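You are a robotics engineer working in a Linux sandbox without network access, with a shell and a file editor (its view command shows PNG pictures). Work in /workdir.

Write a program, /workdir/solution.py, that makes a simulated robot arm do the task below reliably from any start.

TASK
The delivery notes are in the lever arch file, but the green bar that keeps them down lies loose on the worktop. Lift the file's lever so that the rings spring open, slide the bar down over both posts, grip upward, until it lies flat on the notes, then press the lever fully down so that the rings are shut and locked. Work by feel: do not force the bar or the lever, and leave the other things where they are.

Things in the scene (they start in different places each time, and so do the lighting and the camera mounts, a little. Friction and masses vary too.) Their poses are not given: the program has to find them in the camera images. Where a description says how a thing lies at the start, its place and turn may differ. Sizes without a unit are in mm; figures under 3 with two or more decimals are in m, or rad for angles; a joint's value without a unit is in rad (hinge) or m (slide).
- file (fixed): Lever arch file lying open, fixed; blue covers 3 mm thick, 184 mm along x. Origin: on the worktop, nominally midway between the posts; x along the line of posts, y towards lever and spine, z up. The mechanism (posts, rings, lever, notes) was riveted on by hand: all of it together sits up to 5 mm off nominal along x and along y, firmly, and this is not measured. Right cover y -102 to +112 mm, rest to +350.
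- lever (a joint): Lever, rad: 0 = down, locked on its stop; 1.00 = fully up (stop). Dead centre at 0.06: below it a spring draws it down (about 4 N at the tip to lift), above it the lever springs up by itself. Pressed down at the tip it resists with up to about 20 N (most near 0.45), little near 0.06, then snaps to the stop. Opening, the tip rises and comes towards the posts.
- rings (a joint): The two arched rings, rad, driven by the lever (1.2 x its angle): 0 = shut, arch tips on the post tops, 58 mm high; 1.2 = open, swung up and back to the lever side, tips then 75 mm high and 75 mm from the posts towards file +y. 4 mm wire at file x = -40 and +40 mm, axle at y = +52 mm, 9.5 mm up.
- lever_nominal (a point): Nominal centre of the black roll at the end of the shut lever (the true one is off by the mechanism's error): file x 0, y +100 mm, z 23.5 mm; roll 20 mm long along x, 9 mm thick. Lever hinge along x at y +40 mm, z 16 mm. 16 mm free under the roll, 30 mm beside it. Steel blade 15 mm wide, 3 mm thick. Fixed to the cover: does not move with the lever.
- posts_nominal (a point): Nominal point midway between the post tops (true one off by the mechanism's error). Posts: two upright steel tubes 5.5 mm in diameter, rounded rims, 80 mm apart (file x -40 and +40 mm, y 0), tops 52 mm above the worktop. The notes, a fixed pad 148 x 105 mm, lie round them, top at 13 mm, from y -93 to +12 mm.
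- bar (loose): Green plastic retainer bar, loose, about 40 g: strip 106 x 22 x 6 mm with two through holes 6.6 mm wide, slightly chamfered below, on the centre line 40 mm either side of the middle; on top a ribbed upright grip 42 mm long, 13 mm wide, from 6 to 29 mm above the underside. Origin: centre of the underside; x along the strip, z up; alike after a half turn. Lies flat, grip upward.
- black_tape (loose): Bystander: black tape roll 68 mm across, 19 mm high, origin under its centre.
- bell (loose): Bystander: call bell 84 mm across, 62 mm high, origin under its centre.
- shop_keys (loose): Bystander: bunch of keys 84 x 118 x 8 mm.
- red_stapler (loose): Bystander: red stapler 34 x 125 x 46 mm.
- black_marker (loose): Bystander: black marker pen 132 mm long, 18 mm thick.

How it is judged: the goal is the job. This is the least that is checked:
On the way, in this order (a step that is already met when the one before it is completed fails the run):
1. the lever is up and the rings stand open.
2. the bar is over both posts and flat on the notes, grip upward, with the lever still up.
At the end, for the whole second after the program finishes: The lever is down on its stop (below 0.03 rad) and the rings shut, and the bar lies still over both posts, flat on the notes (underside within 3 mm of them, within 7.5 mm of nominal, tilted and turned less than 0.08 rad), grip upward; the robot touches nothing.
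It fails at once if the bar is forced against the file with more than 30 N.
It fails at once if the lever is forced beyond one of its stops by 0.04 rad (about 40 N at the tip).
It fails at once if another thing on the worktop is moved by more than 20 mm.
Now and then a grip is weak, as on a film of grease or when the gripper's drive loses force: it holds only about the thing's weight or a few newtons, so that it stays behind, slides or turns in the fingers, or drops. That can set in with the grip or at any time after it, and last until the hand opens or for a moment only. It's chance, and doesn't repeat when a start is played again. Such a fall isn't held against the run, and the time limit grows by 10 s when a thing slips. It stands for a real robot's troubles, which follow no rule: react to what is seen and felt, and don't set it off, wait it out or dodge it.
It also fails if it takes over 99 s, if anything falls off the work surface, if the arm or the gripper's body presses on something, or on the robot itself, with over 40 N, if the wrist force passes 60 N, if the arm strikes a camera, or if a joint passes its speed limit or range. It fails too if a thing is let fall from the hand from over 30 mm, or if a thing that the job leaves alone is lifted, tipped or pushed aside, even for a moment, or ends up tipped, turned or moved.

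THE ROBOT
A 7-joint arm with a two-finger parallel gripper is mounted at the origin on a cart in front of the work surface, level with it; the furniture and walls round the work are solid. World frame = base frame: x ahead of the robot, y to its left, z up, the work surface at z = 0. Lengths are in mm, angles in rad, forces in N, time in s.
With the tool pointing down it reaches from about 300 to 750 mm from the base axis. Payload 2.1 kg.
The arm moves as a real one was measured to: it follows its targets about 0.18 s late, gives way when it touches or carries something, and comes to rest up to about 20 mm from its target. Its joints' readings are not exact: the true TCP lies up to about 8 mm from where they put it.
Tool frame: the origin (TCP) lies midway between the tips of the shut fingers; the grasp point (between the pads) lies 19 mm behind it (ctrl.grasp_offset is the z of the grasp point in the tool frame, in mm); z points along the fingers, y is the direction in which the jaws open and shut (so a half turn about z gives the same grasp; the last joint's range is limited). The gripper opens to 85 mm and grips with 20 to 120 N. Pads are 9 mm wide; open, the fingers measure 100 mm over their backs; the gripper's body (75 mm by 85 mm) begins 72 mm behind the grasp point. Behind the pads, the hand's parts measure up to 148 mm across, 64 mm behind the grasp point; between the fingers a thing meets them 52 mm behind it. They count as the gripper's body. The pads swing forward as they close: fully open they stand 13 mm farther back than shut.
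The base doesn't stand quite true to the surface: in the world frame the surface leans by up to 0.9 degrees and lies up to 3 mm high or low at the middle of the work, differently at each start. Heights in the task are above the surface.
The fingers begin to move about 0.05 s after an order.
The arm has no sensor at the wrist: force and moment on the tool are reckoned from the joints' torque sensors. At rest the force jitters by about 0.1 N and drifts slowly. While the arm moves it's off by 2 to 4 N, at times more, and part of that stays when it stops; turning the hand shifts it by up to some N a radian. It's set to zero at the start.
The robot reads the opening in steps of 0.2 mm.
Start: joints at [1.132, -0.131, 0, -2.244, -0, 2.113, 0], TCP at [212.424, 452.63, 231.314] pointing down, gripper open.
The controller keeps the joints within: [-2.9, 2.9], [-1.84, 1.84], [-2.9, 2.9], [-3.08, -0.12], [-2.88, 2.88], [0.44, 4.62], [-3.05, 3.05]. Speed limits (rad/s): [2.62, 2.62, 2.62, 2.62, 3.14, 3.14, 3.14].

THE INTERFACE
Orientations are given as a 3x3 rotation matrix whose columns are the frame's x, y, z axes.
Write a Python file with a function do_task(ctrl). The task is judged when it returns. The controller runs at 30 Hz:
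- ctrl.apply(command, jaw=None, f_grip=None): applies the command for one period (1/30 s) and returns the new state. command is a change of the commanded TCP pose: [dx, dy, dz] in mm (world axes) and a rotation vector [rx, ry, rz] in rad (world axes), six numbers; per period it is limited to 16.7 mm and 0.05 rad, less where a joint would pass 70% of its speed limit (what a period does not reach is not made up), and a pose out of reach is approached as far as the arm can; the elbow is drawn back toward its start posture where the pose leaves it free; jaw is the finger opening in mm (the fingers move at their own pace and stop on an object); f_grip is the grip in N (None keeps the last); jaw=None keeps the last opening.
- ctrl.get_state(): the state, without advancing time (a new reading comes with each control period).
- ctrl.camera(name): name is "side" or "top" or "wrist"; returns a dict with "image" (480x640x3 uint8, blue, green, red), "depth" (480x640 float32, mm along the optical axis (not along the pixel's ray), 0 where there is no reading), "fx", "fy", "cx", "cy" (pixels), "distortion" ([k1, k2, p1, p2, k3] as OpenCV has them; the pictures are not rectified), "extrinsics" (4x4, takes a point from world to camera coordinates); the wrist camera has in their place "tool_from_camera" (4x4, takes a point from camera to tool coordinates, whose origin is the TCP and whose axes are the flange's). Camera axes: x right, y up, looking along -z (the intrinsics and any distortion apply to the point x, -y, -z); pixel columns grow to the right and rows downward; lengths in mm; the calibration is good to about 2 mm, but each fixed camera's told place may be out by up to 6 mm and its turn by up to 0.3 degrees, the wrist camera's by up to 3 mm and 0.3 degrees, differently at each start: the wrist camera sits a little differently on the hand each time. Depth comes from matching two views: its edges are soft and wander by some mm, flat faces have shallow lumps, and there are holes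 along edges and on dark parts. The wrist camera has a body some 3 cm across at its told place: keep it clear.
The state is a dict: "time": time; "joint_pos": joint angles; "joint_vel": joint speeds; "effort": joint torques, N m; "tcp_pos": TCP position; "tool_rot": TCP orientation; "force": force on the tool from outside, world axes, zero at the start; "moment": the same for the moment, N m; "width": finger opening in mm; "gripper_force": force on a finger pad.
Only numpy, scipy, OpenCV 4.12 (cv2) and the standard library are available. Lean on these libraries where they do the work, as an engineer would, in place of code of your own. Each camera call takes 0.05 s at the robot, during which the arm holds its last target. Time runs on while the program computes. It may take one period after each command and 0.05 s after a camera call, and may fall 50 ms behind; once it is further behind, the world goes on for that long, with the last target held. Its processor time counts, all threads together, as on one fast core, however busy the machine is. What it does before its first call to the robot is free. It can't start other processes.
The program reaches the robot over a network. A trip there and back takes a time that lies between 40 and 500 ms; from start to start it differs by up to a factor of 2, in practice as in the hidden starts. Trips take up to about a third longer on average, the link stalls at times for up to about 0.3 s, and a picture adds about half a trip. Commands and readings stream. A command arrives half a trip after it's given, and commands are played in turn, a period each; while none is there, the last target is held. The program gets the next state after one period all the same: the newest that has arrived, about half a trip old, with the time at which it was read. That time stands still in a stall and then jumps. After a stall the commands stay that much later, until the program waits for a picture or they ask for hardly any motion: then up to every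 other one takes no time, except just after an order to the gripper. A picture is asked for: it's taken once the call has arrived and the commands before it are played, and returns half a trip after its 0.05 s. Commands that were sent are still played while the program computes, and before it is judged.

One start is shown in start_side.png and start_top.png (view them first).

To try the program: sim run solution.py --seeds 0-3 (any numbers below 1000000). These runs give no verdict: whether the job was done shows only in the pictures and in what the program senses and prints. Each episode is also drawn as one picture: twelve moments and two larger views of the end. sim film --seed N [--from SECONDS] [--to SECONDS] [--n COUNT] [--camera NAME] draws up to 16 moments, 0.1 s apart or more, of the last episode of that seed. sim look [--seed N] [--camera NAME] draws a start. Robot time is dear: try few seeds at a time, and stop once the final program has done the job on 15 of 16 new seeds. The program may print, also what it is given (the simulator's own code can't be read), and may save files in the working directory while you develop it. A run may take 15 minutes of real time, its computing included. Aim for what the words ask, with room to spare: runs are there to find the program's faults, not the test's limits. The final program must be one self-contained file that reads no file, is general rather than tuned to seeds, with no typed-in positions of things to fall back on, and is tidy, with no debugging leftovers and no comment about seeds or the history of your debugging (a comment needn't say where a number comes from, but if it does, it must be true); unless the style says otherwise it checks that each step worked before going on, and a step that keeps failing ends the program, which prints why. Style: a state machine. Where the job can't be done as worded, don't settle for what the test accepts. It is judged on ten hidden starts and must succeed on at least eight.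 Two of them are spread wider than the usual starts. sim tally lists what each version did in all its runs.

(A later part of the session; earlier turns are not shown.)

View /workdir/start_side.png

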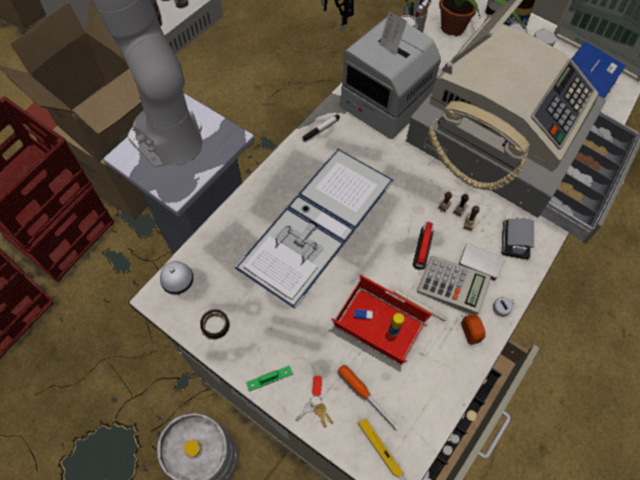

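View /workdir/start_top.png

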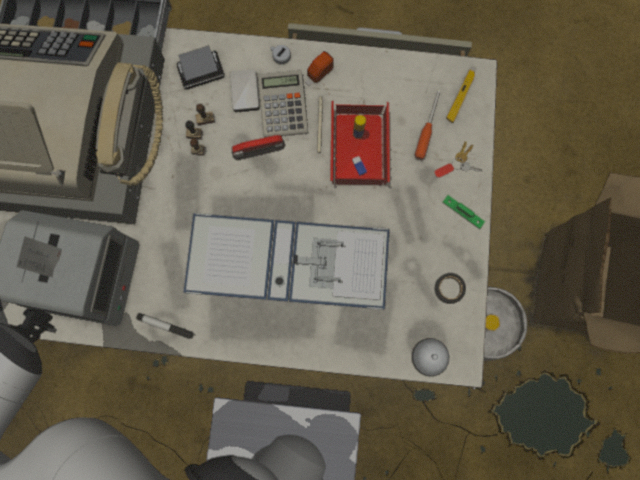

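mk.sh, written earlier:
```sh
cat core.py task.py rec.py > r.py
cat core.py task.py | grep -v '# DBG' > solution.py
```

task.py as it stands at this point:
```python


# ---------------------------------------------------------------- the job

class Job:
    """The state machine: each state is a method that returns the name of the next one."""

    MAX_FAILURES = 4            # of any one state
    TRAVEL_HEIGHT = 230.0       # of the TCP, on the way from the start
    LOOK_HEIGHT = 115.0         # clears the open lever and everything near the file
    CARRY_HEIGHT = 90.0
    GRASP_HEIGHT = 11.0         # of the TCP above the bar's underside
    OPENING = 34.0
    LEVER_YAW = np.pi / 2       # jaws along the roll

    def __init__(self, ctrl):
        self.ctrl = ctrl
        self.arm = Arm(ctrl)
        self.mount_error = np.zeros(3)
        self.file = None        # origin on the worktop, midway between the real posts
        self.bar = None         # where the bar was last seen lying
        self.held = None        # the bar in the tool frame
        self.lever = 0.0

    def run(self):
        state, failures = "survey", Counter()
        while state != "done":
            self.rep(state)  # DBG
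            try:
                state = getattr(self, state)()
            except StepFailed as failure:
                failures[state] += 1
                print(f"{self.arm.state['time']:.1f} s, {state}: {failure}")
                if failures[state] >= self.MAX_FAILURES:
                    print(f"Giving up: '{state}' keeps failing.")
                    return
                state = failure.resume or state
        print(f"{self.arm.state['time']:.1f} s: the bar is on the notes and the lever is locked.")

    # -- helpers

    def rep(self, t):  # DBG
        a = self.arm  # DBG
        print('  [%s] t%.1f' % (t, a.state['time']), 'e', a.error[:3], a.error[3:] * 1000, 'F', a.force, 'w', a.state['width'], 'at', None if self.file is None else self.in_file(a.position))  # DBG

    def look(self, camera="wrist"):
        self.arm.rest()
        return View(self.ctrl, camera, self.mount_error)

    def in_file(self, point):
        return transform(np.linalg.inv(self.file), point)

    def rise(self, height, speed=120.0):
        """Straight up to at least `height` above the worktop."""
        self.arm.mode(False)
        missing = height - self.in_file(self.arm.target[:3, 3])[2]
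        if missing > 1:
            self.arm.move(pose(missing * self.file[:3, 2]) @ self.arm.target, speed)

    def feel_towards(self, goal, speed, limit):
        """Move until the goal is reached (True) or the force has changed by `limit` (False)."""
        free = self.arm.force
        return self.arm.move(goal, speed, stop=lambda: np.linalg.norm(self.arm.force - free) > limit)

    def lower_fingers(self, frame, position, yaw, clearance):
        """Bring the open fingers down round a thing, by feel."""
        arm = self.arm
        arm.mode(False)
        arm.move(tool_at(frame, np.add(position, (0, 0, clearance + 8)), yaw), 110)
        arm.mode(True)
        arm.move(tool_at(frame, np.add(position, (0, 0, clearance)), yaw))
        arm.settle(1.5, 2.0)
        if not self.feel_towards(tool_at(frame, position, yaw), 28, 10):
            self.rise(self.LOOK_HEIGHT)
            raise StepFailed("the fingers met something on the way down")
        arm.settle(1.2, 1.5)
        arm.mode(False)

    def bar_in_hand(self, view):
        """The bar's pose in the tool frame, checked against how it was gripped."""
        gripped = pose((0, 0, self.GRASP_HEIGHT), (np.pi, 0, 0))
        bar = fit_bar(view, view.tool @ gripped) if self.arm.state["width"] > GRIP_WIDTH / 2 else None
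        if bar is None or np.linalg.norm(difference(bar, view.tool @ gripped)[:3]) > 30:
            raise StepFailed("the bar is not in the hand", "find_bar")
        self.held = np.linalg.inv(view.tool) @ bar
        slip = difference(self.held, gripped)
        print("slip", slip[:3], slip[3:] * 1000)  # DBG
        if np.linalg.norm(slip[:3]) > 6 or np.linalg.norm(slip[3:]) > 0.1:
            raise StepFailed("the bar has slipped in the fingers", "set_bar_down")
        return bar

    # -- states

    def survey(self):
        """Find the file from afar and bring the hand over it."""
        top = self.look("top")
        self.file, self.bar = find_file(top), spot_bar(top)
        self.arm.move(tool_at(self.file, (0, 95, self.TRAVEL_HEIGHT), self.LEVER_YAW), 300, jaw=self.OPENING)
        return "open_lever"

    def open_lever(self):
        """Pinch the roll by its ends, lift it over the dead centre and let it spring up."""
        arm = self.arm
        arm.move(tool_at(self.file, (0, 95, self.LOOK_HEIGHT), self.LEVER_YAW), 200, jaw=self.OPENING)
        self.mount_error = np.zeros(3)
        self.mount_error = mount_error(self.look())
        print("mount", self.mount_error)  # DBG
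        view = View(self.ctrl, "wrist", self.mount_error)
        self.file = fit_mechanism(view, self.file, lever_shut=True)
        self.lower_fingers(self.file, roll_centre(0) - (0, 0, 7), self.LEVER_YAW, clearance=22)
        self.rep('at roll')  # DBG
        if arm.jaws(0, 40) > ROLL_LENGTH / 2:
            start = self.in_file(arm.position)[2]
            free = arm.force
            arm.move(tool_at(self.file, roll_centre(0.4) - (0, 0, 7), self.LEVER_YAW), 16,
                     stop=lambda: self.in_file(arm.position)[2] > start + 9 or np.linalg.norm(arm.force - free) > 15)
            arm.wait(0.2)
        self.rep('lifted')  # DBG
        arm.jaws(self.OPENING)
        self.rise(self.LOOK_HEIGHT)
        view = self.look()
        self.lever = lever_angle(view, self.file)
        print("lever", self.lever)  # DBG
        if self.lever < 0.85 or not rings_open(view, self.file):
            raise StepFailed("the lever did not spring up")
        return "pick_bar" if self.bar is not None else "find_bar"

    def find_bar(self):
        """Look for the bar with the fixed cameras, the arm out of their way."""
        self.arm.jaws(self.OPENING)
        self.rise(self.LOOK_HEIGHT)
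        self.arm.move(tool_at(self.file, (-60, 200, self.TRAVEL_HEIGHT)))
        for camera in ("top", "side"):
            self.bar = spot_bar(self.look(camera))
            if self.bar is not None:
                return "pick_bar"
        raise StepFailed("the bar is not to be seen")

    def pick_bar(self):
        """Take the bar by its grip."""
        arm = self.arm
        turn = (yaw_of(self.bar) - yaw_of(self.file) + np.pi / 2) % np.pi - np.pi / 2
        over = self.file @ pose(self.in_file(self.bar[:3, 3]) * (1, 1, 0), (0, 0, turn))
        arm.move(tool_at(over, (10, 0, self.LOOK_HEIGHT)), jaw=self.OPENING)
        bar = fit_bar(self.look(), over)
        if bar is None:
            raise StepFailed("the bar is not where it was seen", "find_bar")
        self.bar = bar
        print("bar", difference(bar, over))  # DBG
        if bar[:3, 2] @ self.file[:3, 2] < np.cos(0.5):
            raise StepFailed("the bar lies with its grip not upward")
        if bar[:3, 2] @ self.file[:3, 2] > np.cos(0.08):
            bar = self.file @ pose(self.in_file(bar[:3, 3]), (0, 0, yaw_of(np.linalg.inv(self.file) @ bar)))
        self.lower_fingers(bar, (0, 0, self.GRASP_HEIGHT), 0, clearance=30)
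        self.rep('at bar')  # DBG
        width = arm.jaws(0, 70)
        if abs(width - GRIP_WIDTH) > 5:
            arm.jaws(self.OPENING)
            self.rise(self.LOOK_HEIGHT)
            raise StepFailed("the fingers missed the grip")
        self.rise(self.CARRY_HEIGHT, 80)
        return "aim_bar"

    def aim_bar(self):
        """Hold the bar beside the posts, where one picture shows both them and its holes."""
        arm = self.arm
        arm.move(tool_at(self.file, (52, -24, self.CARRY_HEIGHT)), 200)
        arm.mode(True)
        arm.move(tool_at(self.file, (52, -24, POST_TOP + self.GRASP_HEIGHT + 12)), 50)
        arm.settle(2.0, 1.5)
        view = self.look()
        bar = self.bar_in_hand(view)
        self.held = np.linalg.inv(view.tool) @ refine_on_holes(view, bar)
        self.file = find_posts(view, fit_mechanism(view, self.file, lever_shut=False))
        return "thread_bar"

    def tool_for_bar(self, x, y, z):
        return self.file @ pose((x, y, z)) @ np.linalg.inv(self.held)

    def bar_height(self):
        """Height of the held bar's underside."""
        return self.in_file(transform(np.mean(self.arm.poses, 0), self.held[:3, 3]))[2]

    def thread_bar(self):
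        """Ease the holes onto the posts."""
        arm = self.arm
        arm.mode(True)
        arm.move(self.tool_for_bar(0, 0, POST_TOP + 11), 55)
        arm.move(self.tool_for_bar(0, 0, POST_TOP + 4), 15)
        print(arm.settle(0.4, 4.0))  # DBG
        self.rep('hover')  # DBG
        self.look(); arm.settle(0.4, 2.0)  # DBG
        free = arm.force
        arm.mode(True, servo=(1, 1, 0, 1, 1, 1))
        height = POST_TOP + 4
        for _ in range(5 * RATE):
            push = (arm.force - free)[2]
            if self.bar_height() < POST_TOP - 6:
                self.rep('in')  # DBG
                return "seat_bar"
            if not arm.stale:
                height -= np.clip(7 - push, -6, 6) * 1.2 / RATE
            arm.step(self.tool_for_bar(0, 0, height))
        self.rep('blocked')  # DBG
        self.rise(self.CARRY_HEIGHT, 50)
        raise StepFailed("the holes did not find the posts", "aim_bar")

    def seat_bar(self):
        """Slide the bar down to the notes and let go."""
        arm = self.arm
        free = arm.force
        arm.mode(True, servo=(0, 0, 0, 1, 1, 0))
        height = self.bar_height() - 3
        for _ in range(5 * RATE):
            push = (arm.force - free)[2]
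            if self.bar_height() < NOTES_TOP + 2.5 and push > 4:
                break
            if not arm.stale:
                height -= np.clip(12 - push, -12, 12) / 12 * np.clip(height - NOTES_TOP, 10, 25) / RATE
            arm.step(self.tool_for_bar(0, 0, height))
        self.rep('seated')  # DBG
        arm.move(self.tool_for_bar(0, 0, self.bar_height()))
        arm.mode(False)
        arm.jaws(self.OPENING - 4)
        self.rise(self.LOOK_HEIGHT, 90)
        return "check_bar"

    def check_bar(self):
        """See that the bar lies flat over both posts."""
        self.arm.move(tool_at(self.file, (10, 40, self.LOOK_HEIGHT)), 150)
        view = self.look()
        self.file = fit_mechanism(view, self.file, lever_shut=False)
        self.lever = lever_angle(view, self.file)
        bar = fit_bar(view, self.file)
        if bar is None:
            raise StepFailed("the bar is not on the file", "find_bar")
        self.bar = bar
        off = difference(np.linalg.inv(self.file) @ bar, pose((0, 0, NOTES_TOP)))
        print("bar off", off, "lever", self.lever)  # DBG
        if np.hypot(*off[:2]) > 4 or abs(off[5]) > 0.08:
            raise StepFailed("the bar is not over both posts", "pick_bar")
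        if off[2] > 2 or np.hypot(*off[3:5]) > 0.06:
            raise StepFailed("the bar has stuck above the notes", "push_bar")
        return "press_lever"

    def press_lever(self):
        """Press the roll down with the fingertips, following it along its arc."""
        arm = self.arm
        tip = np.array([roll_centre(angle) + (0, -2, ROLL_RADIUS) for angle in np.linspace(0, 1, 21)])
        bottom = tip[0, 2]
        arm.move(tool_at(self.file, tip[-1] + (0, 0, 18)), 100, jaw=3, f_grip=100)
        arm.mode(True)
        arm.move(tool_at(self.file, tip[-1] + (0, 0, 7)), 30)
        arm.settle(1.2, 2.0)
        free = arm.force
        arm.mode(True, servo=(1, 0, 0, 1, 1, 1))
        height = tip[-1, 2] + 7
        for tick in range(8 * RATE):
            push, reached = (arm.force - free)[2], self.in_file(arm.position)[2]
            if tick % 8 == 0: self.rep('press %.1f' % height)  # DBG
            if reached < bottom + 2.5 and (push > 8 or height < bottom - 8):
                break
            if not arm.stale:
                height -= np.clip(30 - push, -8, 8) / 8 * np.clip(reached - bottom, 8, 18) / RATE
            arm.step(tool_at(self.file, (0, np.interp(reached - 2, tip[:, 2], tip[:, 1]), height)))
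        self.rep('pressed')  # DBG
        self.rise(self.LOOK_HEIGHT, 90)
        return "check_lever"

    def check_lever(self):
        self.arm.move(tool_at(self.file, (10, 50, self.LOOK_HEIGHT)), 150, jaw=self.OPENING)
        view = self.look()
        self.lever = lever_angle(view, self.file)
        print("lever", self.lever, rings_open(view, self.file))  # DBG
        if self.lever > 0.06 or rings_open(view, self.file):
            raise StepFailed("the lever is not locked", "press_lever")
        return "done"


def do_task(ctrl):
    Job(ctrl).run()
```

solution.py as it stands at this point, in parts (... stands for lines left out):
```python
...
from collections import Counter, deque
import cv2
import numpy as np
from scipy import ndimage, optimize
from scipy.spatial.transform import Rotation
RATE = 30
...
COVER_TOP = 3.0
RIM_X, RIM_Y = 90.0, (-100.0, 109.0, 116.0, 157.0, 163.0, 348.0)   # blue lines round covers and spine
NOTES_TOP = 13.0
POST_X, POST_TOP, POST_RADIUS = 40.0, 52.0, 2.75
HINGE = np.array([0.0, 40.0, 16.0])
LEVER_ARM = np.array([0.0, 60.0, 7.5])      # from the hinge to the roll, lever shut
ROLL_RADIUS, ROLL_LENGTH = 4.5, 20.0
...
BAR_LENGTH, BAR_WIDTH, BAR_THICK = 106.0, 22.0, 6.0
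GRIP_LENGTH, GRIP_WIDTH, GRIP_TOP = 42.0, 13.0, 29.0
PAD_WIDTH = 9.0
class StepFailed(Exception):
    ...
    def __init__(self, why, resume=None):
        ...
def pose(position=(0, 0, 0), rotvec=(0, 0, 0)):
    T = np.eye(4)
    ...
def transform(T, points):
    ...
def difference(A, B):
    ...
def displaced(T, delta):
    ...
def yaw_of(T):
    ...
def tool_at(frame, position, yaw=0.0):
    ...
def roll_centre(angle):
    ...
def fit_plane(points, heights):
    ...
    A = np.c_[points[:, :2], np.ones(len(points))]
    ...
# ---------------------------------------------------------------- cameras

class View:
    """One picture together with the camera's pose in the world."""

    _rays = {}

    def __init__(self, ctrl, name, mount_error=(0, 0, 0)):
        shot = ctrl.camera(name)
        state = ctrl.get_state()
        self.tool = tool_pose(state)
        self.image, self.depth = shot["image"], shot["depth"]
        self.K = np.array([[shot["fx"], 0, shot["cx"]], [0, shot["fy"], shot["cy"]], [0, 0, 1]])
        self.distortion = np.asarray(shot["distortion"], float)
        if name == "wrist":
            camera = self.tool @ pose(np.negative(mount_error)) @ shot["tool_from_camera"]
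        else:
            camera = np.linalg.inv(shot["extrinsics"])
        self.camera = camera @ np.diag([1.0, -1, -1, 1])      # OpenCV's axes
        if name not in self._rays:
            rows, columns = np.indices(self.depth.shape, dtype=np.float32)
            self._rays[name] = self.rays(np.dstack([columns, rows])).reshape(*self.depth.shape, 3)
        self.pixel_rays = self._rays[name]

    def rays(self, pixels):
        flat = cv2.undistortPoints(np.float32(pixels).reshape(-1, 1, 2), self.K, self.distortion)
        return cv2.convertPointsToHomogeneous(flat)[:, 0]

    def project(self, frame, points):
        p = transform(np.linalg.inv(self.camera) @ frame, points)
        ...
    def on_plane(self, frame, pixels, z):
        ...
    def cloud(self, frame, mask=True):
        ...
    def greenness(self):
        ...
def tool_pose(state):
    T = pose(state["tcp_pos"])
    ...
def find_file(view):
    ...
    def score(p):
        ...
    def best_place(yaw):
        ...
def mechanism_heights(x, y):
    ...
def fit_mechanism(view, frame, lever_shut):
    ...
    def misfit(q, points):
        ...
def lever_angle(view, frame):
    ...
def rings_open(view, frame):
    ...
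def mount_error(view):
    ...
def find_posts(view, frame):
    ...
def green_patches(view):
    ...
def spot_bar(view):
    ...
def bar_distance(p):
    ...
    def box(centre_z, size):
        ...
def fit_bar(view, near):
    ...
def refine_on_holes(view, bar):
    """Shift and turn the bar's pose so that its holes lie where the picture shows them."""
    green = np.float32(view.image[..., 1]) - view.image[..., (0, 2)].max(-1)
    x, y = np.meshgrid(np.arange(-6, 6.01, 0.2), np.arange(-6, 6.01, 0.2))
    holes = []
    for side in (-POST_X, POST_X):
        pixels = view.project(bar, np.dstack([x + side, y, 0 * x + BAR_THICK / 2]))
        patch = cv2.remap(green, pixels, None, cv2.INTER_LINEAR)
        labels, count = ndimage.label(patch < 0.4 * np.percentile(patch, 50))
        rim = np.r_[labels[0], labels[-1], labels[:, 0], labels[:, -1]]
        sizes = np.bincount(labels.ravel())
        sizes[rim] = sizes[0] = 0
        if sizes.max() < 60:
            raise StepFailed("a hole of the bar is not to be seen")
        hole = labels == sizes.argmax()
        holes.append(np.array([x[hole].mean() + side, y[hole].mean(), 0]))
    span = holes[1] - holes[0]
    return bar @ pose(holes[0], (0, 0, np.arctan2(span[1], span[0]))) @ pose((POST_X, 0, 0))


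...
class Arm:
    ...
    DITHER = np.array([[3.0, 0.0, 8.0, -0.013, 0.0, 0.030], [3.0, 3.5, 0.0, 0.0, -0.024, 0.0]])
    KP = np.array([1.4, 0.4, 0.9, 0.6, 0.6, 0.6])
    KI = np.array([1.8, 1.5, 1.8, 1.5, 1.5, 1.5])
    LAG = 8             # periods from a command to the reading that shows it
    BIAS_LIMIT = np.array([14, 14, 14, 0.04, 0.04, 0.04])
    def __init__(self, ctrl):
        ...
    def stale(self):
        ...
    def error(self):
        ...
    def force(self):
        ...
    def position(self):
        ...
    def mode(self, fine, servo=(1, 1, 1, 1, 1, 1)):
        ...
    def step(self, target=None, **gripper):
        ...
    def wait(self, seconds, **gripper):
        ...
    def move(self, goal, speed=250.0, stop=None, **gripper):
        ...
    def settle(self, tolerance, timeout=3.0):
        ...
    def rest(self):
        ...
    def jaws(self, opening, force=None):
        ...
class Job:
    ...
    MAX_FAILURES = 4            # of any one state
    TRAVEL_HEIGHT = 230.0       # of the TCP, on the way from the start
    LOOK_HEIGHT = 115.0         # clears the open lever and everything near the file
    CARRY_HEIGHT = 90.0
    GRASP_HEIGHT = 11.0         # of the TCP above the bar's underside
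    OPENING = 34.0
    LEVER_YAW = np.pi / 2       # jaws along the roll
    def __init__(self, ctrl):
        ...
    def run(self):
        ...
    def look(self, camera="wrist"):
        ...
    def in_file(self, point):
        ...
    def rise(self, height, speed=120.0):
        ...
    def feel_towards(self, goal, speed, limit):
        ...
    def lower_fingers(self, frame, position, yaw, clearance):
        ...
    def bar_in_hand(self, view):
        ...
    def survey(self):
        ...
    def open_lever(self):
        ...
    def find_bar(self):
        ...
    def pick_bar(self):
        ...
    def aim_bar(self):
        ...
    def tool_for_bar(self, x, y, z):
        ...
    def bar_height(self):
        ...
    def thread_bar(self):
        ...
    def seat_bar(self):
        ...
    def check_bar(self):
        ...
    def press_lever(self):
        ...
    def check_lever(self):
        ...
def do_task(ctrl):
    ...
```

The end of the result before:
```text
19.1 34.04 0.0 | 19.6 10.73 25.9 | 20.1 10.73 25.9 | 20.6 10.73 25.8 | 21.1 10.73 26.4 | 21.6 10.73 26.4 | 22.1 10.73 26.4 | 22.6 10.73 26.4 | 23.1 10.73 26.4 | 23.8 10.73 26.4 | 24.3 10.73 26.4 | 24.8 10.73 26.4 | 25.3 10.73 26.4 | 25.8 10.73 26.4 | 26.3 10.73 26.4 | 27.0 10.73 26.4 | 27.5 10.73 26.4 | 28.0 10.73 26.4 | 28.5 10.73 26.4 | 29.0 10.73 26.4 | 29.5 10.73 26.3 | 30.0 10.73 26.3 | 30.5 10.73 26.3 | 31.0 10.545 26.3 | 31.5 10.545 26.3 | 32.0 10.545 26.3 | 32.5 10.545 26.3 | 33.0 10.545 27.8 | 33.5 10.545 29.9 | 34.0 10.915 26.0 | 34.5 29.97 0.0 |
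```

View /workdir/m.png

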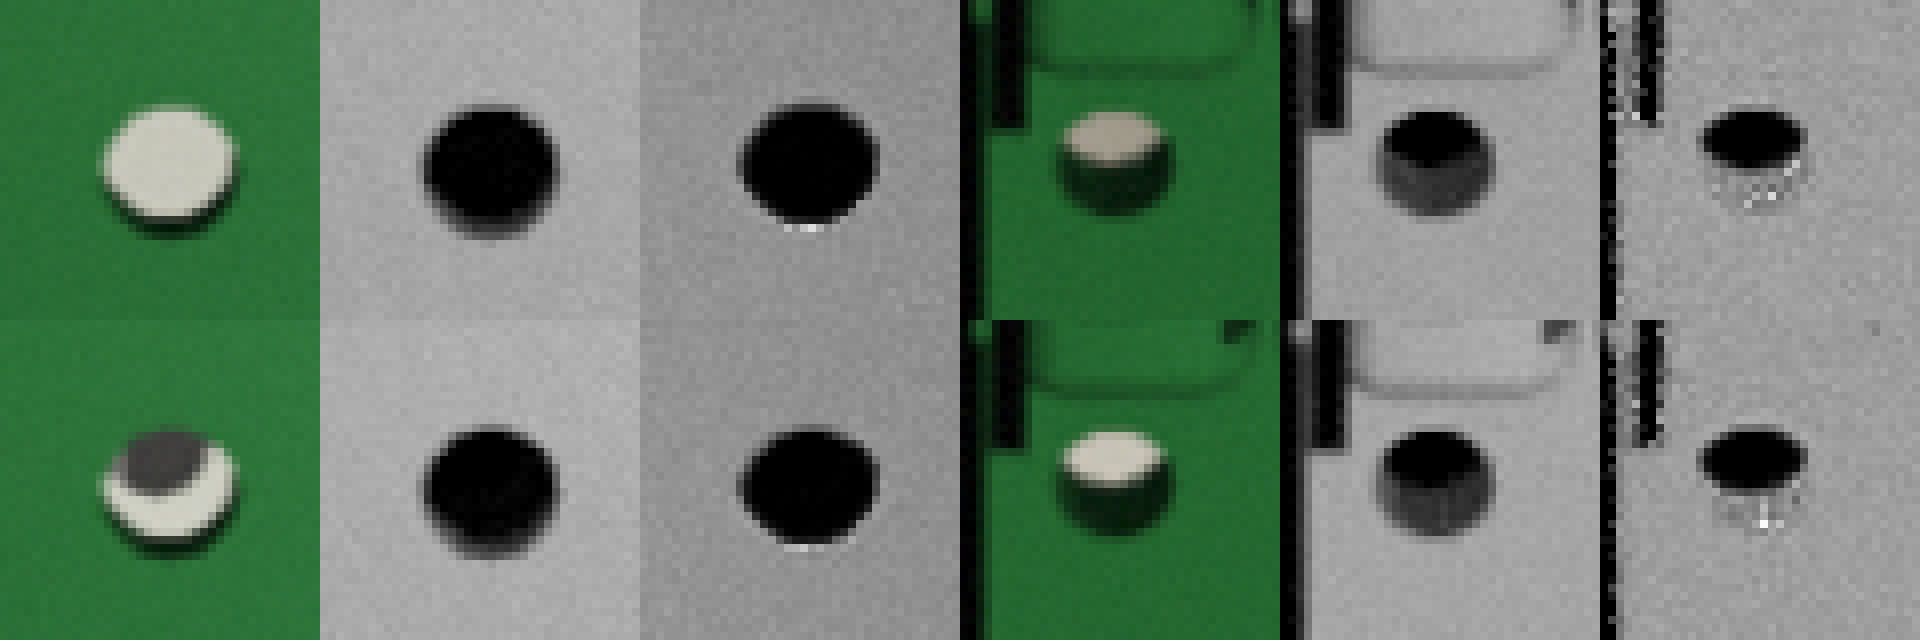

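```bash
cd /workdir; python3 - <<'E'
s=open('core.py').read()
s=s.replace("green = np.float32(view.image[..., 1]) - view.image[..., (0, 2)].max(-1)","green = view.greenness()").replace("patch < 0.4 * np.percentile(patch, 50)","patch < 0.35 * np.median(patch)")
s=s.replace('''        self.image, self.depth = shot["image"], shot["depth"]
''','''        self.image, self.depth = shot["image"], shot["depth"]
''').replace("def __init__(self, ctrl, name, mount_error=(0, 0, 0)):","def __init__(self, ctrl, name):").replace('self.tool @ pose(np.negative(mount_error)) @ shot','self.tool @ shot')
s=s.replace('''    def rays(self, pixels):''','''    def correct_mount(self, error):
        """Take out a shift, in the tool frame, by which the wrist camera sees things."""
        self.camera = pose(-self.tool[:3, :3] @ error) @ self.camera

    def rays(self, pixels):''')
s=s.replace('''    """Shift and turn the bar's pose so that its holes lie where the picture shows them."""''','''    """Shift and turn the bar's pose so that its holes lie where the picture shows them.

    What is seen through a hole is centred at half the strip's thickness.  The hole at -x, which the
    wrist camera sees from nearly straight above, gives the place; the other one gives the turn.
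    """''')
s=s.replace('''            raise StepFailed("a hole of the bar is not to be seen")''','''            raise StepFailed("a hole of the bar is not to be seen", "set_bar_down")''')
open('core.py','w').write(s)
E
cat > task.py <<'E'


# ---------------------------------------------------------------- the job

class Job:
    """The state machine: each state is a method that returns the name of the next one.

    survey > open_lever > pick_bar > aim_bar > thread_bar > seat_bar > check_bar > press_lever > check_lever;
    find_bar, set_bar_down and push_bar are entered only after something has gone wrong.
    """

    MAX_FAILURES = 4            # of any one state
    TRAVEL_HEIGHT = 230.0       # of the TCP, on the way from the start
    LOOK_HEIGHT = 115.0         # clears the open lever and the things round the file
    CARRY_HEIGHT = 90.0
    GRASP_HEIGHT = 11.0         # of the TCP above the bar's underside
    GRIPPED = pose((0, 0, GRASP_HEIGHT), (np.pi, 0, 0))     # the bar in the tool frame, if it has not slipped
    OPENING = 34.0
    LEVER_YAW = np.pi / 2       # jaws along the roll

    def __init__(self, ctrl):
        self.ctrl = ctrl
        self.arm = Arm(ctrl)
        self.mount_error = None
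        self.file = None        # origin on the worktop, midway between the real posts
        self.bar = None         # where the bar is thought to lie
        self.held = None        # the bar in the tool frame, as last seen

    def run(self):
        state, failures = "survey", Counter()
        while state != "done":
            self.rep(state)  # DBG
            try:
                state = getattr(self, state)()
            except StepFailed as failure:
                failures[state] += 1
                print(f"{self.arm.state['time']:.1f} s, {state}: {failure}")
                if failures[state] >= self.MAX_FAILURES:
                    self.arm.rest()
                    print(f"Giving up: {state} keeps failing ({failure}).")
                    return
                state = failure.resume or state
        print(f"{self.arm.state['time']:.1f} s: the bar is on the notes and the lever is locked.")

    # -- helpers

    def rep(self, t):  # DBG
        a = self.arm  # DBG
        print('  [%s] t%.1f' % (t, a.state['time']), 'e', a.error[:3].round(1), (a.error[3:] * 1000).round(), 'F', a.force.round(1), 'w %.1f g %.0f' % (a.state['width'], a.state['gripper_force']), 'at', None if self.file is None else self.in_file(a.position).round(1))  # DBG
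    # DBG
    def look(self):
        """Come to rest and take a wrist picture; the first one also calibrates the camera on the fingers."""
        self.arm.rest()
        view = View(self.ctrl, "wrist")
        if self.mount_error is None:
            self.mount_error = mount_error(view)
            print("mount", self.mount_error)  # DBG
        view.correct_mount(self.mount_error)
        return view

    def in_file(self, point):
        return transform(np.linalg.inv(self.file), point)

    def rise(self, height, speed=120.0):
        """Straight up to at least `height` above the worktop."""
        self.arm.mode(False)
        missing = height - self.in_file(self.arm.target[:3, 3])[2]
        if missing > 1:
            self.arm.move(pose(missing * self.file[:3, 2]) @ self.arm.target, speed)

    def let_go(self):
        self.arm.mode(False)
        self.arm.jaws(self.OPENING)
        self.rise(self.LOOK_HEIGHT, 90)

    def feel_towards(self, goal, speed, limit):
        """Move until the goal is reached (True) or the force has changed by `limit` (False)."""
        free = self.arm.force
        return self.arm.move(goal, speed, stop=lambda: np.linalg.norm(self.arm.force - free) > limit)

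    def lower_fingers(self, frame, position, yaw, clearance):
        """Bring the open fingers down round a thing, by feel."""
        arm = self.arm
        arm.mode(False)
        arm.move(tool_at(frame, np.add(position, (0, 0, clearance + 8)), yaw), 110)
        arm.mode(True)
        arm.move(tool_at(frame, np.add(position, (0, 0, clearance)), yaw))
        arm.settle(1.5, 2.0)
        arrived = self.feel_towards(tool_at(frame, position, yaw), 28, 8)
        if arrived:
            arm.settle(1.2, 1.5)
        arm.mode(False)
        if not arrived or abs(arm.error[2]) > 5:
            self.rise(self.LOOK_HEIGHT)
            raise StepFailed("the fingers met something on the way down")

    def hand_empty(self):
        return self.arm.state["width"] < GRIP_WIDTH / 3

    def bar_lost(self):
        """The failure to raise when the bar has left the hand: it will be looked for right below."""
        self.bar = tool_pose(self.arm.state) @ self.GRIPPED
        self.arm.wait(0.1, jaw=self.OPENING)
        return StepFailed("the bar has left the hand", "pick_bar")

    def carry(self, goal, speed):
        if not self.arm.move(goal, speed, stop=self.hand_empty):
            raise self.bar_lost()

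    def measure_held(self, view):
        """Find the bar in the hand and make sure that it has not slipped."""
        bar = None if self.hand_empty() else fit_bar(view, view.tool @ self.GRIPPED)
        if bar is None or np.linalg.norm(bar[:3, 3] - view.tool[:3, 3]) > 50:
            raise self.bar_lost()
        self.held = np.linalg.inv(view.tool) @ bar
        slip = difference(self.held, self.GRIPPED)
        print("slip", slip[:3], slip[3:] * 1000)  # DBG
        if np.linalg.norm(slip[:3]) > 6 or np.linalg.norm(slip[3:]) > 0.1:
            raise StepFailed("the bar has slipped in the fingers", "set_bar_down")
        self.held = np.linalg.inv(view.tool) @ refine_on_holes(view, bar)
        print("held", difference(self.held, self.GRIPPED) * [1, 1, 1, 1e3, 1e3, 1e3])  # DBG

    def tool_for_bar(self, position, yaw=0.0):
        return self.file @ pose(position, (0, 0, yaw)) @ np.linalg.inv(self.held)

    def bar_height(self):
        """Height of the held bar's underside."""
        return self.in_file(transform(np.mean(self.arm.poses, 0), self.held[:3, 3]))[2]

    def on_posts(self, bar):
        off = difference(np.linalg.inv(self.file) @ bar, np.eye(4))
        return np.hypot(*off[:2]) < 8 and off[2] < POST_TOP - BAR_THICK and abs(off[5]) < 0.1

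    # -- states

    def survey(self):
        """Find the file and the bar from afar and bring the hand over the lever."""
        top = View(self.ctrl, "top")
        self.file, self.bar = find_file(top), spot_bar(top)
        self.arm.move(tool_at(self.file, (0, 95, self.TRAVEL_HEIGHT), self.LEVER_YAW), 300, jaw=self.OPENING)
        return "open_lever"

    def open_lever(self):
        """Pinch the roll by its ends, lift it over the dead centre and let it spring up."""
        arm = self.arm
        arm.move(tool_at(self.file, (0, 95, self.LOOK_HEIGHT), self.LEVER_YAW), 200, jaw=self.OPENING)
        view = self.look()
        self.file = fit_mechanism(view, self.file, lever_shut=not rings_open(view, self.file, margin=25))
        if lever_angle(view, self.file) < 0.85:
            self.lower_fingers(self.file, roll_centre(0) - (0, 0, 7), self.LEVER_YAW, clearance=22)
            self.rep('at roll')  # DBG
            if arm.jaws(0, 60) > ROLL_LENGTH / 2:
                start, free = self.in_file(arm.position)[2], arm.force
                arm.move(tool_at(self.file, roll_centre(0.5) - (0, 0, 7), self.LEVER_YAW), 16,
                         stop=lambda: self.in_file(arm.position)[2] > start + 9
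                         or np.linalg.norm(arm.force - free) > 15)
                arm.wait(0.2)
            self.rep('lifted')  # DBG
            self.let_go()
            view = self.look()
        print("lever", lever_angle(view, self.file))  # DBG
        if lever_angle(view, self.file) < 0.85 or not rings_open(view, self.file):
            raise StepFailed("the lever did not spring up")
        return "find_bar" if self.bar is None else "pick_bar"

    def find_bar(self):
        """Look for the bar with the fixed cameras, the arm out of their way."""
        self.rise(self.LOOK_HEIGHT)
        self.arm.move(tool_at(self.file, (-80, 200, self.TRAVEL_HEIGHT)), 300, jaw=self.OPENING)
        self.arm.rest()
        for camera in ("top", "side"):
            self.bar = spot_bar(View(self.ctrl, camera))
            if self.bar is not None:
                return "pick_bar"
        raise StepFailed("the bar is not to be seen")

    def pick_bar(self):
        """Take the bar by its grip."""
        arm = self.arm
        self.rise(self.LOOK_HEIGHT)
        turn = (yaw_of(self.bar) - yaw_of(self.file) + np.pi / 2) % np.pi - np.pi / 2
        over = self.file @ pose(self.in_file(self.bar[:3, 3]) * (1, 1, 0), (0, 0, turn))
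        arm.move(tool_at(over, (15, 0, self.LOOK_HEIGHT)), jaw=self.OPENING)
        bar = fit_bar(self.look(), over)
        if bar is None:
            raise StepFailed("the bar is not where it was thought to be", "find_bar")
        self.bar = bar
        print("bar", difference(bar, over))  # DBG
        if np.linalg.norm(difference(bar, over) * (1, 1, 0, 0, 0, 100)) > 30:
            raise StepFailed("the bar needs another look from right above")
        tilt = np.arccos(min(1.0, bar[:3, 2] @ self.file[:3, 2]))
        if tilt > 0.6:
            raise StepFailed("the bar does not lie with its grip upward")
        if self.on_posts(bar):
            return "check_bar"
        if tilt < 0.08:
            bar = self.file @ pose(self.in_file(bar[:3, 3]), (0, 0, yaw_of(np.linalg.inv(self.file) @ bar)))
        self.lower_fingers(bar, (0, 0, self.GRASP_HEIGHT), 0, clearance=30)
        self.rep('at bar')  # DBG
        if abs(arm.jaws(0, 100) - GRIP_WIDTH) > 5:
            self.let_go()
            raise StepFailed("the fingers missed the grip")
        self.rise(self.CARRY_HEIGHT, 80)
        return "aim_bar"

    def aim_bar(self):
        """Hold the bar beside the posts, where one picture shows both them and its holes."""
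        arm = self.arm
        self.carry(tool_at(self.file, (52, -24, self.CARRY_HEIGHT)), 200)
        arm.mode(True)
        self.carry(tool_at(self.file, (52, -24, POST_TOP + self.GRASP_HEIGHT + 12)), 50)
        arm.settle(2.0, 1.5)
        view = self.look()
        self.measure_held(view)
        self.file = find_posts(view, fit_mechanism(view, self.file, lever_shut=False))
        return "thread_bar"

    def thread_bar(self):
        """Ease the holes onto the posts; if they sit up on the rims, circle under a light push."""
        arm = self.arm
        arm.mode(True)
        self.carry(self.tool_for_bar((0, 0, POST_TOP + 11)), 55)
        self.carry(self.tool_for_bar((0, 0, POST_TOP + 6)), 15)
        self.measure_held(self.look())
        height = POST_TOP + 4
        arm.step(self.tool_for_bar((0, 0, height)))
        arm.settle(0.4, 3.5)
        self.rep('hover')  # DBG
        free, blocked = arm.force, 0.0
        arm.mode(True, servo=(1, 1, 0, 1, 1, 1))
        for _ in range(9 * RATE):
            if self.hand_empty():
                raise self.bar_lost()
            push, reached = (arm.force - free)[2], self.bar_height()
            if reached < POST_TOP - 8:
                print("blocked", blocked)  # DBG
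                return "seat_bar"
            if not arm.stale:
                height = max(height - np.clip(6 - push, -6, 6) * 1.2 / RATE, reached - 16)
                if reached > POST_TOP - 3 and reached - height > 9:
                    blocked += 1 / RATE
            radius, phase = min(0.8 * blocked, 3.0), 4.0 * blocked
            arm.step(self.tool_for_bar((1.5 * radius * np.cos(phase), radius * np.sin(phase), height),
                                       0.006 * radius * np.sin(0.6 * phase)))
        self.rep('blocked')  # DBG
        self.rise(self.CARRY_HEIGHT, 50)
        raise StepFailed("the holes did not find the posts", "aim_bar")

    def seat_bar(self):
        """Slide the bar down to the notes, the posts guiding it, and let go."""
        arm = self.arm
        free = arm.force
        arm.mode(True, servo=(0, 0, 0, 1, 1, 0))
        height = self.in_file((arm.target @ self.held)[:3, 3])[2]
        for _ in range(6 * RATE):
            if self.hand_empty():
                raise self.bar_lost()
            push, reached = (arm.force - free)[2], self.bar_height()
            if reached < NOTES_TOP + 2.5 and (push > 3.5 or reached < NOTES_TOP - 2):
                break
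            if not arm.stale:
                height -= np.clip(10 - push, -6, 6) / 6 * np.clip(height - NOTES_TOP, 10, 20) / RATE
            arm.step(self.tool_for_bar((0, 0, height)))
        self.rep('seated %.1f' % reached)  # DBG
        arm.move(self.tool_for_bar((0, 0, self.bar_height())))
        if self.bar_height() > NOTES_TOP + 15:
            self.rise(self.CARRY_HEIGHT, 30)
            raise StepFailed("the bar jams on the posts", "aim_bar")
        self.let_go()
        return "check_bar"

    def set_bar_down(self):
        """Lay a bar that sits badly in the fingers on the notes, to grip it anew."""
        arm = self.arm
        self.rise(self.CARRY_HEIGHT + 15)
        level = self.tool_for_bar((0, -50, 0))
        upright = tool_at(self.file, (0, -50, self.GRASP_HEIGHT))
        lean = difference(level, upright)
        place = displaced(upright, lean * min(1.0, 0.5 / max(np.linalg.norm(lean[3:]), 1e-6)))
        self.carry(pose((0, 0, self.CARRY_HEIGHT)) @ place, 120)
        arm.mode(True)
        self.feel_towards(pose((0, 0, NOTES_TOP + 20)) @ place, 50, 7)
        self.feel_towards(pose((0, 0, NOTES_TOP - 8)) @ place, 18, 5)
        arm.wait(0.3)
        self.let_go()
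        self.bar = self.file @ pose((0, -50, NOTES_TOP))
        return "pick_bar"

    def check_bar(self):
        """See that the bar lies flat over both posts."""
        self.arm.move(tool_at(self.file, (10, 40, self.LOOK_HEIGHT)), 150, jaw=self.OPENING)
        view = self.look()
        self.file = fit_mechanism(view, self.file, lever_shut=False)
        bar = fit_bar(view, self.file)
        if bar is None:
            raise StepFailed("the bar is not on the file", "find_bar")
        self.bar = bar
        off = difference(np.linalg.inv(self.file) @ bar, pose((0, 0, NOTES_TOP)))
        print("bar off", off, "lever", lever_angle(view, self.file))  # DBG
        if not self.on_posts(bar):
            raise StepFailed("the bar is not over both posts", "pick_bar")
        if off[2] > 2 or np.hypot(*off[3:5]) > 0.07:
            raise StepFailed("the bar has stuck above the notes", "push_bar")
        return "press_lever"

    def push_bar(self):
        """Push a bar that has stuck on the posts down by its grip."""
        arm = self.arm
        top = self.in_file(self.bar[:3, 3])[2] + GRIP_TOP
        arm.move(tool_at(self.file, (0, 0, top + 18)), 100, jaw=0)
        arm.settle(1.5, 2.0)
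        arm.mode(True, servo=(1, 1, 0, 1, 1, 1))
        self.feel_towards(tool_at(self.file, (0, 0, NOTES_TOP + GRIP_TOP - 20)), 15, 10)
        arm.wait(0.4)
        self.rise(self.LOOK_HEIGHT, 90)
        return "check_bar"

    def press_lever(self):
        """Press the roll down with the fingertips, following it along its arc as it gives."""
        arm = self.arm
        arc = np.array([roll_centre(angle) + (0, -2, ROLL_RADIUS) for angle in np.linspace(0, 1, 21)])
        bottom, height = arc[0, 2], arc[-1, 2] + 7
        arm.move(tool_at(self.file, arc[-1] + (0, 0, 18)), 100, jaw=3, f_grip=100)
        arm.mode(True)
        arm.move(tool_at(self.file, (0, arc[-1, 1], height)), 30)
        arm.settle(1.2, 2.0)
        free, down = arm.force, 0
        arm.mode(True, servo=(1, 0, 0, 1, 1, 1))
        for _ in range(10 * RATE):
            push, reached = (arm.force - free)[2], self.in_file(arm.position)[2]
            down += reached < bottom + 3.5
            if down > 3 and (push > 8 or reached < bottom - 4) or down > RATE:
                break
            if not arm.stale:
                height -= np.clip(28 - push, -8, 8) / 8 * np.clip(0.6 * (reached - bottom - 14), 5, 20) / RATE
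            arm.step(tool_at(self.file, (0, np.interp(reached - 2, arc[:, 2], arc[:, 1]), height)))
        self.rep('pressed %.1f' % height)  # DBG
        self.rise(self.LOOK_HEIGHT, 90)
        return "check_lever"

    def check_lever(self):
        """See that the lever is down and the rings are shut."""
        self.arm.move(tool_at(self.file, (10, 50, self.LOOK_HEIGHT)), 150, jaw=self.OPENING)
        view = self.look()
        angle = lever_angle(view, self.file)
        print("lever", angle, rings_open(view, self.file))  # DBG
        if angle > 0.06 or rings_open(view, self.file):
            raise StepFailed("the lever is not locked", "press_lever")
        return "done"


def do_task(ctrl):
    Job(ctrl).run()
E
python3 - <<'E'
s=open('task.py').read()
s=s.replace('''        self.file = fit_mechanism(view, self.file, lever_shut=not rings_open(view, self.file, margin=25))
        if lever_angle(view, self.file) < 0.85:
''','''        if not self.lever_tried or not rings_open(view, self.file):
            self.file = fit_mechanism(view, self.file, lever_shut=True)
            self.lever_tried = True
''').replace('''        self.mount_error = None
''','''        self.mount_error = None
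        self.lever_tried = False
''')
open('task.py','w').write(s)
E
sh mk.sh; sim run r.py --seeds 0,1,3,4 || sim run r.py --seeds 3-6
```

```text
seed 0: ran (41.84 s, 0.23 s of it while the program computed)
  peaks (forces smoothed over 0.04 s; joint_speed as a share of its limit): {'wrist_N': 6.73, 'joint_speed': 0.37}
  printed:
      [survey] t0.0 e [0. 0. 0.] [0. 0. 0.] F [0. 0. 0.] w 85.5 g 0 at None
      [open_lever] t1.8 e [ 14.5 -16.4   3.8] [-20.  -9.  37.] F [-1.4  0.3 -1.9] w 34.0 g 0 at [-42.6 143.2 226.2]
    mount [ 1.23 -1.22  0.  ]
      [at roll] t7.0 e [ 0.3 -0.6 -0.6] [-1.  2.  2.] F [-2.7  1.8 -1. ] w 34.0 g 0 at [ -0.3 100.5  17.1]
      [lifted] t9.2 e [-0.2 -4.   5.8] [-9. -6. 13.] F [-6.3 -0.2  1.6] w 16.3 g 61 at [-0.4 94.7 34.4]
    lever 1.0123863876288524
      [pick_bar] t11.2 e [-1.3 -3.9  0.9] [-18.   8.   5.] F [-2.5  1.   0.3] w 34.0 g 0 at [  0.8  94.2 114. ]
    bar share 0.8532338308457711 0 0
    bar [ 0.9  -8.46 -4.55 -0.02  0.02 -0.04]
      [at bar] t17.9 e [-0.2 -0.2 -0.5] [ 2.  2. -2.] F [ 1.9 -6.4 -2.3] w 34.0 g 0 at [ 232.  -199.8    7. ]
    20.2 s, pick_bar: the fingers missed the grip
      [pick_bar] t20.2 e [-3.5 -1.   7.7] [-3. 14. -5.] F [ 3.4 -4.8 -0.1] w 34.0 g 0 at [ 235.  -198.6   91.8]
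    bar share 0.8402777777777778 0 0
    bar [-0.41 -2.08 -4.56 -0.02  0.02  0.03]
      [at bar] t24.2 e [ 0.1  0.  -0.3] [3. 1. 0.] F [ 4.2 -6.4 -1.7] w 34.0 g 0 at [ 231.5 -202.2    6.8]
    26.5 s, pick_bar: the fingers missed the grip
      [pick_bar] t26.5 e [-3.1  0.1  8.3] [ 5. 10. -0.] F [ 2.2 -7.  -0.5] w 34.0 g 0 at [ 234.5 -201.9   91.2]
    bar share 0.8781094527363185 0 0
    bar [-1.08 -3.29 -4.49 -0.01  0.01 -0.02]
      [at bar] t30.8 e [-0.3  0.8 -0.6] [0. 0. 1.] F [ 4.2 -5.4  0.4] w 34.0 g 0 at [ 231.3 -206.3    7.2]
    33.4 s, pick_bar: the fingers missed the grip
      [pick_bar] t33.4 e [-4.1  0.4 18.4] [ 4. 12. -1.] F [ 4.6 -5.1  0. ] w 34.0 g 0 at [ 234.8 -205.5   81.1]
    bar share 0.8465346534653465 0 0
    bar [-1.18 -2.59 -4.51 -0.01  0.01  0.  ]
      [at bar] t37.5 e [-0.3 -0.3 -0.2] [1. 2. 0.] F [ 3.8 -7.1  0.6] w 34.0 g 0 at [ 230.3 -208.     6.7]
    39.8 s, pick_bar: the fingers missed the grip
    Giving up: pick_bar keeps failing (the fingers missed the grip).
    d/e214878879.pkl
seed 1: ran (46.94 s, 0.3 s of it while the program computed)
  peaks (forces smoothed over 0.04 s; joint_speed as a share of its limit): {'wrist_N': 6.28, 'joint_speed': 0.42}
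  printed:
      [survey] t0.0 e [0. 0. 0.] [0. 0. 0.] F [0. 0. 0.] w 85.5 g 0 at None
      [open_lever] t2.0 e [12.9 -9.2  1.4] [-31.  -4.  30.] F [1.9 1.4 0.8] w 34.0 g 0 at [-24.7 140.2 228.6]
    mount [1.14 1.78 0.  ]
      [at roll] t7.0 e [ 0.3 -0.5 -0.2] [-1.  1. -2.] F [2.3 3.4 0.5] w 34.0 g 0 at [ -0.3 100.5  16.7]
      [lifted] t9.2 e [ 0.5 -3.3  4. ] [-11.   4.   6.] F [0.2 1.1 4.6] w 16.3 g 62 at [-0.2 94.3 35.7]
    lever 1.0017536434188956
      [pick_bar] t11.2 e [-1.7 -3.6  1.1] [-18.  10.  -4.] F [ 3.5  2.4 -0.2] w 34.0 g 0 at [  2.   93.8 114. ]
    bar share 0.8524590163934426 0 0
    bar [  5.44 -15.87  -2.93   0.     0.    -0.01]
      [at bar] t17.9 e [ 0.1 -0.4 -1. ] [ 2.  3. -1.] F [-4.2  3.   0.6] w 34.0 g 0 at [  69.7 -212.     8.9]
    20.2 s, pick_bar: the fingers missed the grip
      [pick_bar] t20.2 e [-3.2 -1.2  4.6] [-3. 17. -3.] F [-4.5  0.8 -0.9] w 34.0 g 0 at [  73.1 -211.5   94.3]
    bar share 0.8775981524249422 0 0
    bar [ 0.16 -1.9  -3.15 -0.    0.01 -0.03]
      [at bar] t24.1 e [ 0.3 -0.2 -0.8] [3. 1. 1.] F [-2.7  1.7 -0. ] w 34.0 g 0 at [  69.5 -214.1    8.6]
      [aim_bar] t25.8 e [-2.1  1.4  5.7] [ 6. 10.  2.] F [-2.7  2.1  0.3] w 0.0 g 0 at [  71.7 -215.8   68.1]
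    26.0 s, aim_bar: the bar has left the hand
      [pick_bar] t26.0 e [-1.7  1.2  3.6] [ 6. 11.  2.] F [-3.4  2.4 -0.1] w 0.0 g 0 at [  71.4 -215.6   81.1]
    bar share 0.8452655889145496 0 0
    bar [-1.99 -2.08 -3.1  -0.    0.01 -0.02]
      [at bar] t30.2 e [ 0.2 -0.4 -0.9] [1. 2. 1.] F [-4.4  1.1  0.2] w 34.0 g 0 at [  69.3 -217.3    8.8]
    32.4 s, pick_bar: the fingers missed the grip
      [pick_bar] t32.4 e [-1.7  1.5  5.1] [ 5. 10.  2.] F [-4.4  1.4  0.5] w 34.0 g 0 at [  71.  -219.3   93.8]
    bar share 0.8723897911832946 0 0
    bar [-0.52 -2.04 -3.34 -0.    0.01  0.02]
      [at bar] t36.6 e [ 0.3 -0.2 -0.7] [1. 2. 1.] F [-5.   1.2 -0. ] w 34.0 g 0 at [  68.5 -219.3    8.4]
    38.8 s, pick_bar: the fingers missed the grip
      [pick_bar] t38.8 e [-1.2  1.9  5.3] [6. 9. 2.] F [-3.3  1.9  1.1] w 34.0 g 0 at [  69.8 -221.5   93.6]
    bar share 0.8628428927680798 0 0
    bar [-0.65 -2.22 -3.31 -0.02  0.01 -0.02]
      [at bar] t42.7 e [ 0.3 -0.2 -0.5] [ 0.  1. -0.] F [-4.7  2.1 -0.4] w 34.0 g 0 at [  67.6 -221.5    8.2]
    45.0 s, pick_bar: the fingers missed the grip
    Giving up: pick_bar keeps failing (the fingers missed the grip).
    d/e214893972.pkl
seed 3: ran (39.89 s, 0.23 s of it while the program computed)
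  peaks (forces smoothed over 0.04 s; joint_speed as a share of its limit): {'wrist_N': 6.78, 'joint_speed': 0.41}
  printed:
      [survey] t0.0 e [0. 0. 0.] [0. 0. 0.] F [0. 0. 0.] w 85.5 g 0 at None
      [open_lever] t2.0 e [ 14.3 -10.4   1.2] [-30.  -3.  30.] F [-0.  -2.1 -2.4] w 34.0 g 0 at [-31.2 139.8 228.8]
    mount [-0.28 -0.44  0.  ]
      [at roll] t7.0 e [ 0.3 -0.5 -0.4] [-1.  2. -3.] F [-1.3  0.2 -0. ] w 34.0 g 0 at [ -0.3 100.5  16.9]
      [lifted] t9.3 e [ 0.2 -3.   3.9] [-11.  -2.   5.] F [-4.1 -0.8  1.8] w 16.1 g 62 at [-0.3 93.7 36.4]
    lever 0.9983264661390421
      [pick_bar] t11.2 e [-1.8 -3.4  0.8] [-18.  10.  -7.] F [-0.7 -0.6 -1.8] w 34.0 g 0 at [  1.8  93.6 114.1]
    bar share 0.8432304038004751 0 0
    bar [ 0.79 -4.35 -3.65 -0.01 -0.   -0.02]
      [at bar] t16.9 e [ 0.  -0.5 -0.6] [-0.  1. -2.] F [-2.1 -1.4 -2.3] w 34.0 g 0 at [ 164.6 -227.3    8. ]
    19.1 s, pick_bar: the fingers missed the grip
      [pick_bar] t19.1 e [-3.3 -1.   6.2] [-5. 13. -1.] F [-0.4 -1.  -1.8] w 34.0 g 0 at [ 167.8 -226.8   92.6]
    bar share 0.8663484486873508 0 0
    bar [-1.   -0.24 -3.91 -0.01 -0.   -0.01]
      [at bar] t23.2 e [ 0.3 -0.3 -0.5] [-0.  0.  0.] F [ 0.7 -0.4 -1.4] w 34.0 g 0 at [ 163.2 -227.7    7.6]
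    25.4 s, pick_bar: the fingers missed the grip
      [pick_bar] t25.4 e [-2.8 -0.2  6.4] [ 3.  9. -1.] F [-0.2 -0.7 -1.7] w 34.0 g 0 at [ 166.1 -227.7   92.3]
    bar share 0.8485576923076923 0 0
    bar [-0.77  0.34 -3.94 -0.01 -0.    0.  ]
      [at bar] t29.4 e [ 0.4 -0.2 -0.4] [-1.  0.  1.] F [-0.6 -0.3 -2.1] w 34.0 g 0 at [ 162.3 -227.4    7.5]
    31.6 s, pick_bar: the fingers missed the grip
      [pick_bar] t31.6 e [-2.5 -0.   6.5] [ 3.  8. -1.] F [-0.5 -0.8 -1.6] w 34.0 g 0 at [ 165.  -227.6   92.2]
    bar share 0.8506024096385543 0 0
    bar [-0.38  0.07 -3.96 -0.01  0.02 -0.03]
      [at bar] t35.7 e [ 0.3 -0.3 -0.5] [-0.  0.  1.] F [-0.5 -1.1 -1.6] w 34.0 g 0 at [ 161.8 -227.3    7.6]
    37.9 s, pick_bar: the fingers missed the grip
    Giving up: pick_bar keeps failing (the fingers missed the grip).
    d/e214872494.pkl
seed 4: ran (43.9 s, 0.25 s of it while the program computed)
  peaks (forces smoothed over 0.04 s; joint_speed as a share of its limit): {'wrist_N': 6.01, 'joint_speed': 0.37}
  printed:
      [survey] t0.0 e [0. 0. 0.] [0. 0. 0.] F [0. 0. 0.] w 85.5 g 0 at None
      [open_lever] t2.2 e [ 22.2 -10.5  -1. ] [-16.   1.  26.] F [ 1.8 -0.3  0.4] w 34.0 g 0 at [-46.  129.4 231. ]
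    mount [-0.67 -0.57  0.  ]
      [at roll] t8.0 e [-0.2 -0.  -1.8] [-0.  4. -1.] F [ 4.1  1.2 -1. ] w 34.0 g 0 at [  0.2 100.   18.3]
      [lifted] t10.6 e [-0.3 -4.8  6.7] [-10.  -2.  12.] F [-1.6  0.9  3.2] w 16.5 g 62 at [-0.3 94.1 37.2]
    lever 1.0069996569412185
      [pick_bar] t12.7 e [-4.  -3.   0.4] [-13.  13.   6.] F [2.7 1.8 0. ] w 34.0 g 0 at [  3.5  92.5 114.7]
    bar share 0.8557213930348259 0 0
    bar [ 8.97 -9.71 -2.81  0.    0.01 -0.  ]
      [at bar] t20.0 e [ 0.3 -0.3 -0.9] [2. 1. 1.] F [1.9 6.4 0.5] w 34.0 g 0 at [ 102.3 -192.8    9. ]
    22.2 s, pick_bar: the fingers missed the grip
      [pick_bar] t22.2 e [-3.2 -0.9  6.9] [-2. 14.  1.] F [3.1 5.3 0.6] w 34.0 g 0 at [ 105.6 -191.7   92.1]
    bar share 0.8709677419354839 0 0
    bar [-0.8  -1.67 -2.86 -0.01  0.01 -0.03]
      [at bar] t26.3 e [ 0.4  0.  -0.7] [3. 0. 3.] F [3.9 5.9 0.4] w 34.0 g 0 at [ 101.7 -194.8    8.9]
    28.5 s, pick_bar: the fingers missed the grip
      [pick_bar] t28.5 e [-2.1  1.6  7.4] [5. 9. 4.] F [3.  2.7 0.6] w 34.0 g 0 at [ 104.3 -196.    91.6]
    bar share 0.8419753086419753 0 0
    bar [-0.99 -2.85 -2.81 -0.02  0.02  0.01]
      [at bar] t32.6 e [ 0.2 -0.  -0.5] [2. 0. 2.] F [ 0.6  4.1 -1.8] w 34.0 g 0 at [ 101.2 -197.7    8.7]
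    34.8 s, pick_bar: the fingers missed the grip
      [pick_bar] t34.8 e [-2.1  2.   9.7] [6. 9. 3.] F [ 2.1  4.3 -0.3] w 34.0 g 0 at [ 103.7 -199.3   89.3]
    bar share 0.8399014778325123 0 0
    bar [-1.38 -3.04 -2.75 -0.02  0.01 -0.01]
      [at bar] t39.3 e [-0.3 -0.1  0.1] [0. 2. 1.] F [ 2.1  5.  -0.8] w 34.0 g 0 at [ 100.7 -200.7    8.1]
    41.9 s, pick_bar: the fingers missed the grip
    Giving up: pick_bar keeps failing (the fingers missed the grip).
    d/e214881364.pkl
seed 0 drawn, picture: /workdir/pics/film_13_0.png
seed 1 drawn, picture: /workdir/pics/film_13_1.png
seed 3 drawn, picture: /workdir/pics/film_13_3.png
seed 4 drawn, picture: /workdir/pics/film_13_4.png
4 run
```

```bash
cd /workdir; python3 -c "
import pickle
for f,a,b in(('d/e214872494.pkl',16.9,18),('d/e214893972.pkl',24.1,25.8),('d/e214699307.pkl',19,19.8)):
  log,_=pickle.load(open(f,'rb'))
  print([(s['width'],round(s['gripper_force'])) for s,*_ in log if a<s['time']<b])
"; sim film --seed 1 --from 23.9 --to 25.4 --n 12 --camera wrist
```

```text
[(34.04, 0), (34.04, 0), (34.04, 0), (34.04, 0), (30.525, 0), (25.53, 0), (20.535, 0), (15.54, 0), (10.73, 21), (7.029999999999999, 91), (6.475, 101), (6.475, 102), (6.475, 102), (6.475, 102), (6.475, 102), (6.475, 102), (6.475, 102), (6.475, 102), (6.475, 102), (6.475, 102), (10.175, 33), (14.985, 0), (19.98, 0), (24.975, 0), (29.97, 0), (33.485, 0), (34.04, 0), (34.04, 0), (34.04, 0), (34.04, 0), (34.04, 0), (34.04, 0), (34.04, 0)]
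[(34.04, 0), (34.04, 0), (33.485, 0), (29.23, 0), (24.42, 0), (19.425, 0), (14.43, 0), (9.805, 40), (7.029999999999999, 93), (6.66, 100), (6.66, 101), (6.66, 101), (6.66, 101), (6.66, 100), (7.585, 88), (10.73, 25), (11.84, 5), (11.84, 4), (11.84, 2), (11.84, 2), (11.84, 2), (11.84, 2), (11.84, 2), (11.84, 2), (11.84, 2), (11.84, 2), (11.84, 2), (11.84, 2), (11.84, 2), (11.84, 2), (11.84, 2), (11.84, 2), (11.84, 2), (11.84, 2), (11.84, 2), (11.84, 2), (11.84, 2), (11.84, 2), (11.84, 2), (11.84, 2), (11.469999999999999, 2), (4.069999999999999, 0), (0.37, 0), (0.0, 0), (0.0, 0), (0.0, 0), (0.0, 0), (0.0, 0), (0.0, 0), (0.0, 0)]
[(34.04, 0), (34.04, 0), (34.04, 0), (33.485, 0), (29.23, 0), (24.42, 0), (19.425, 0), (14.43, 0), (9.805, 41), (8.325, 72), (8.325, 72), (8.325, 72), (8.325, 72), (8.325, 72), (8.325, 72), (8.879999999999999, 62), (10.73, 26), (10.73, 26), (10.73, 26), (10.73, 26), (10.73, 26), (10.73, 26), (10.73, 26), (10.73, 26)]
picture: /workdir/pics/part_0_1.png
```

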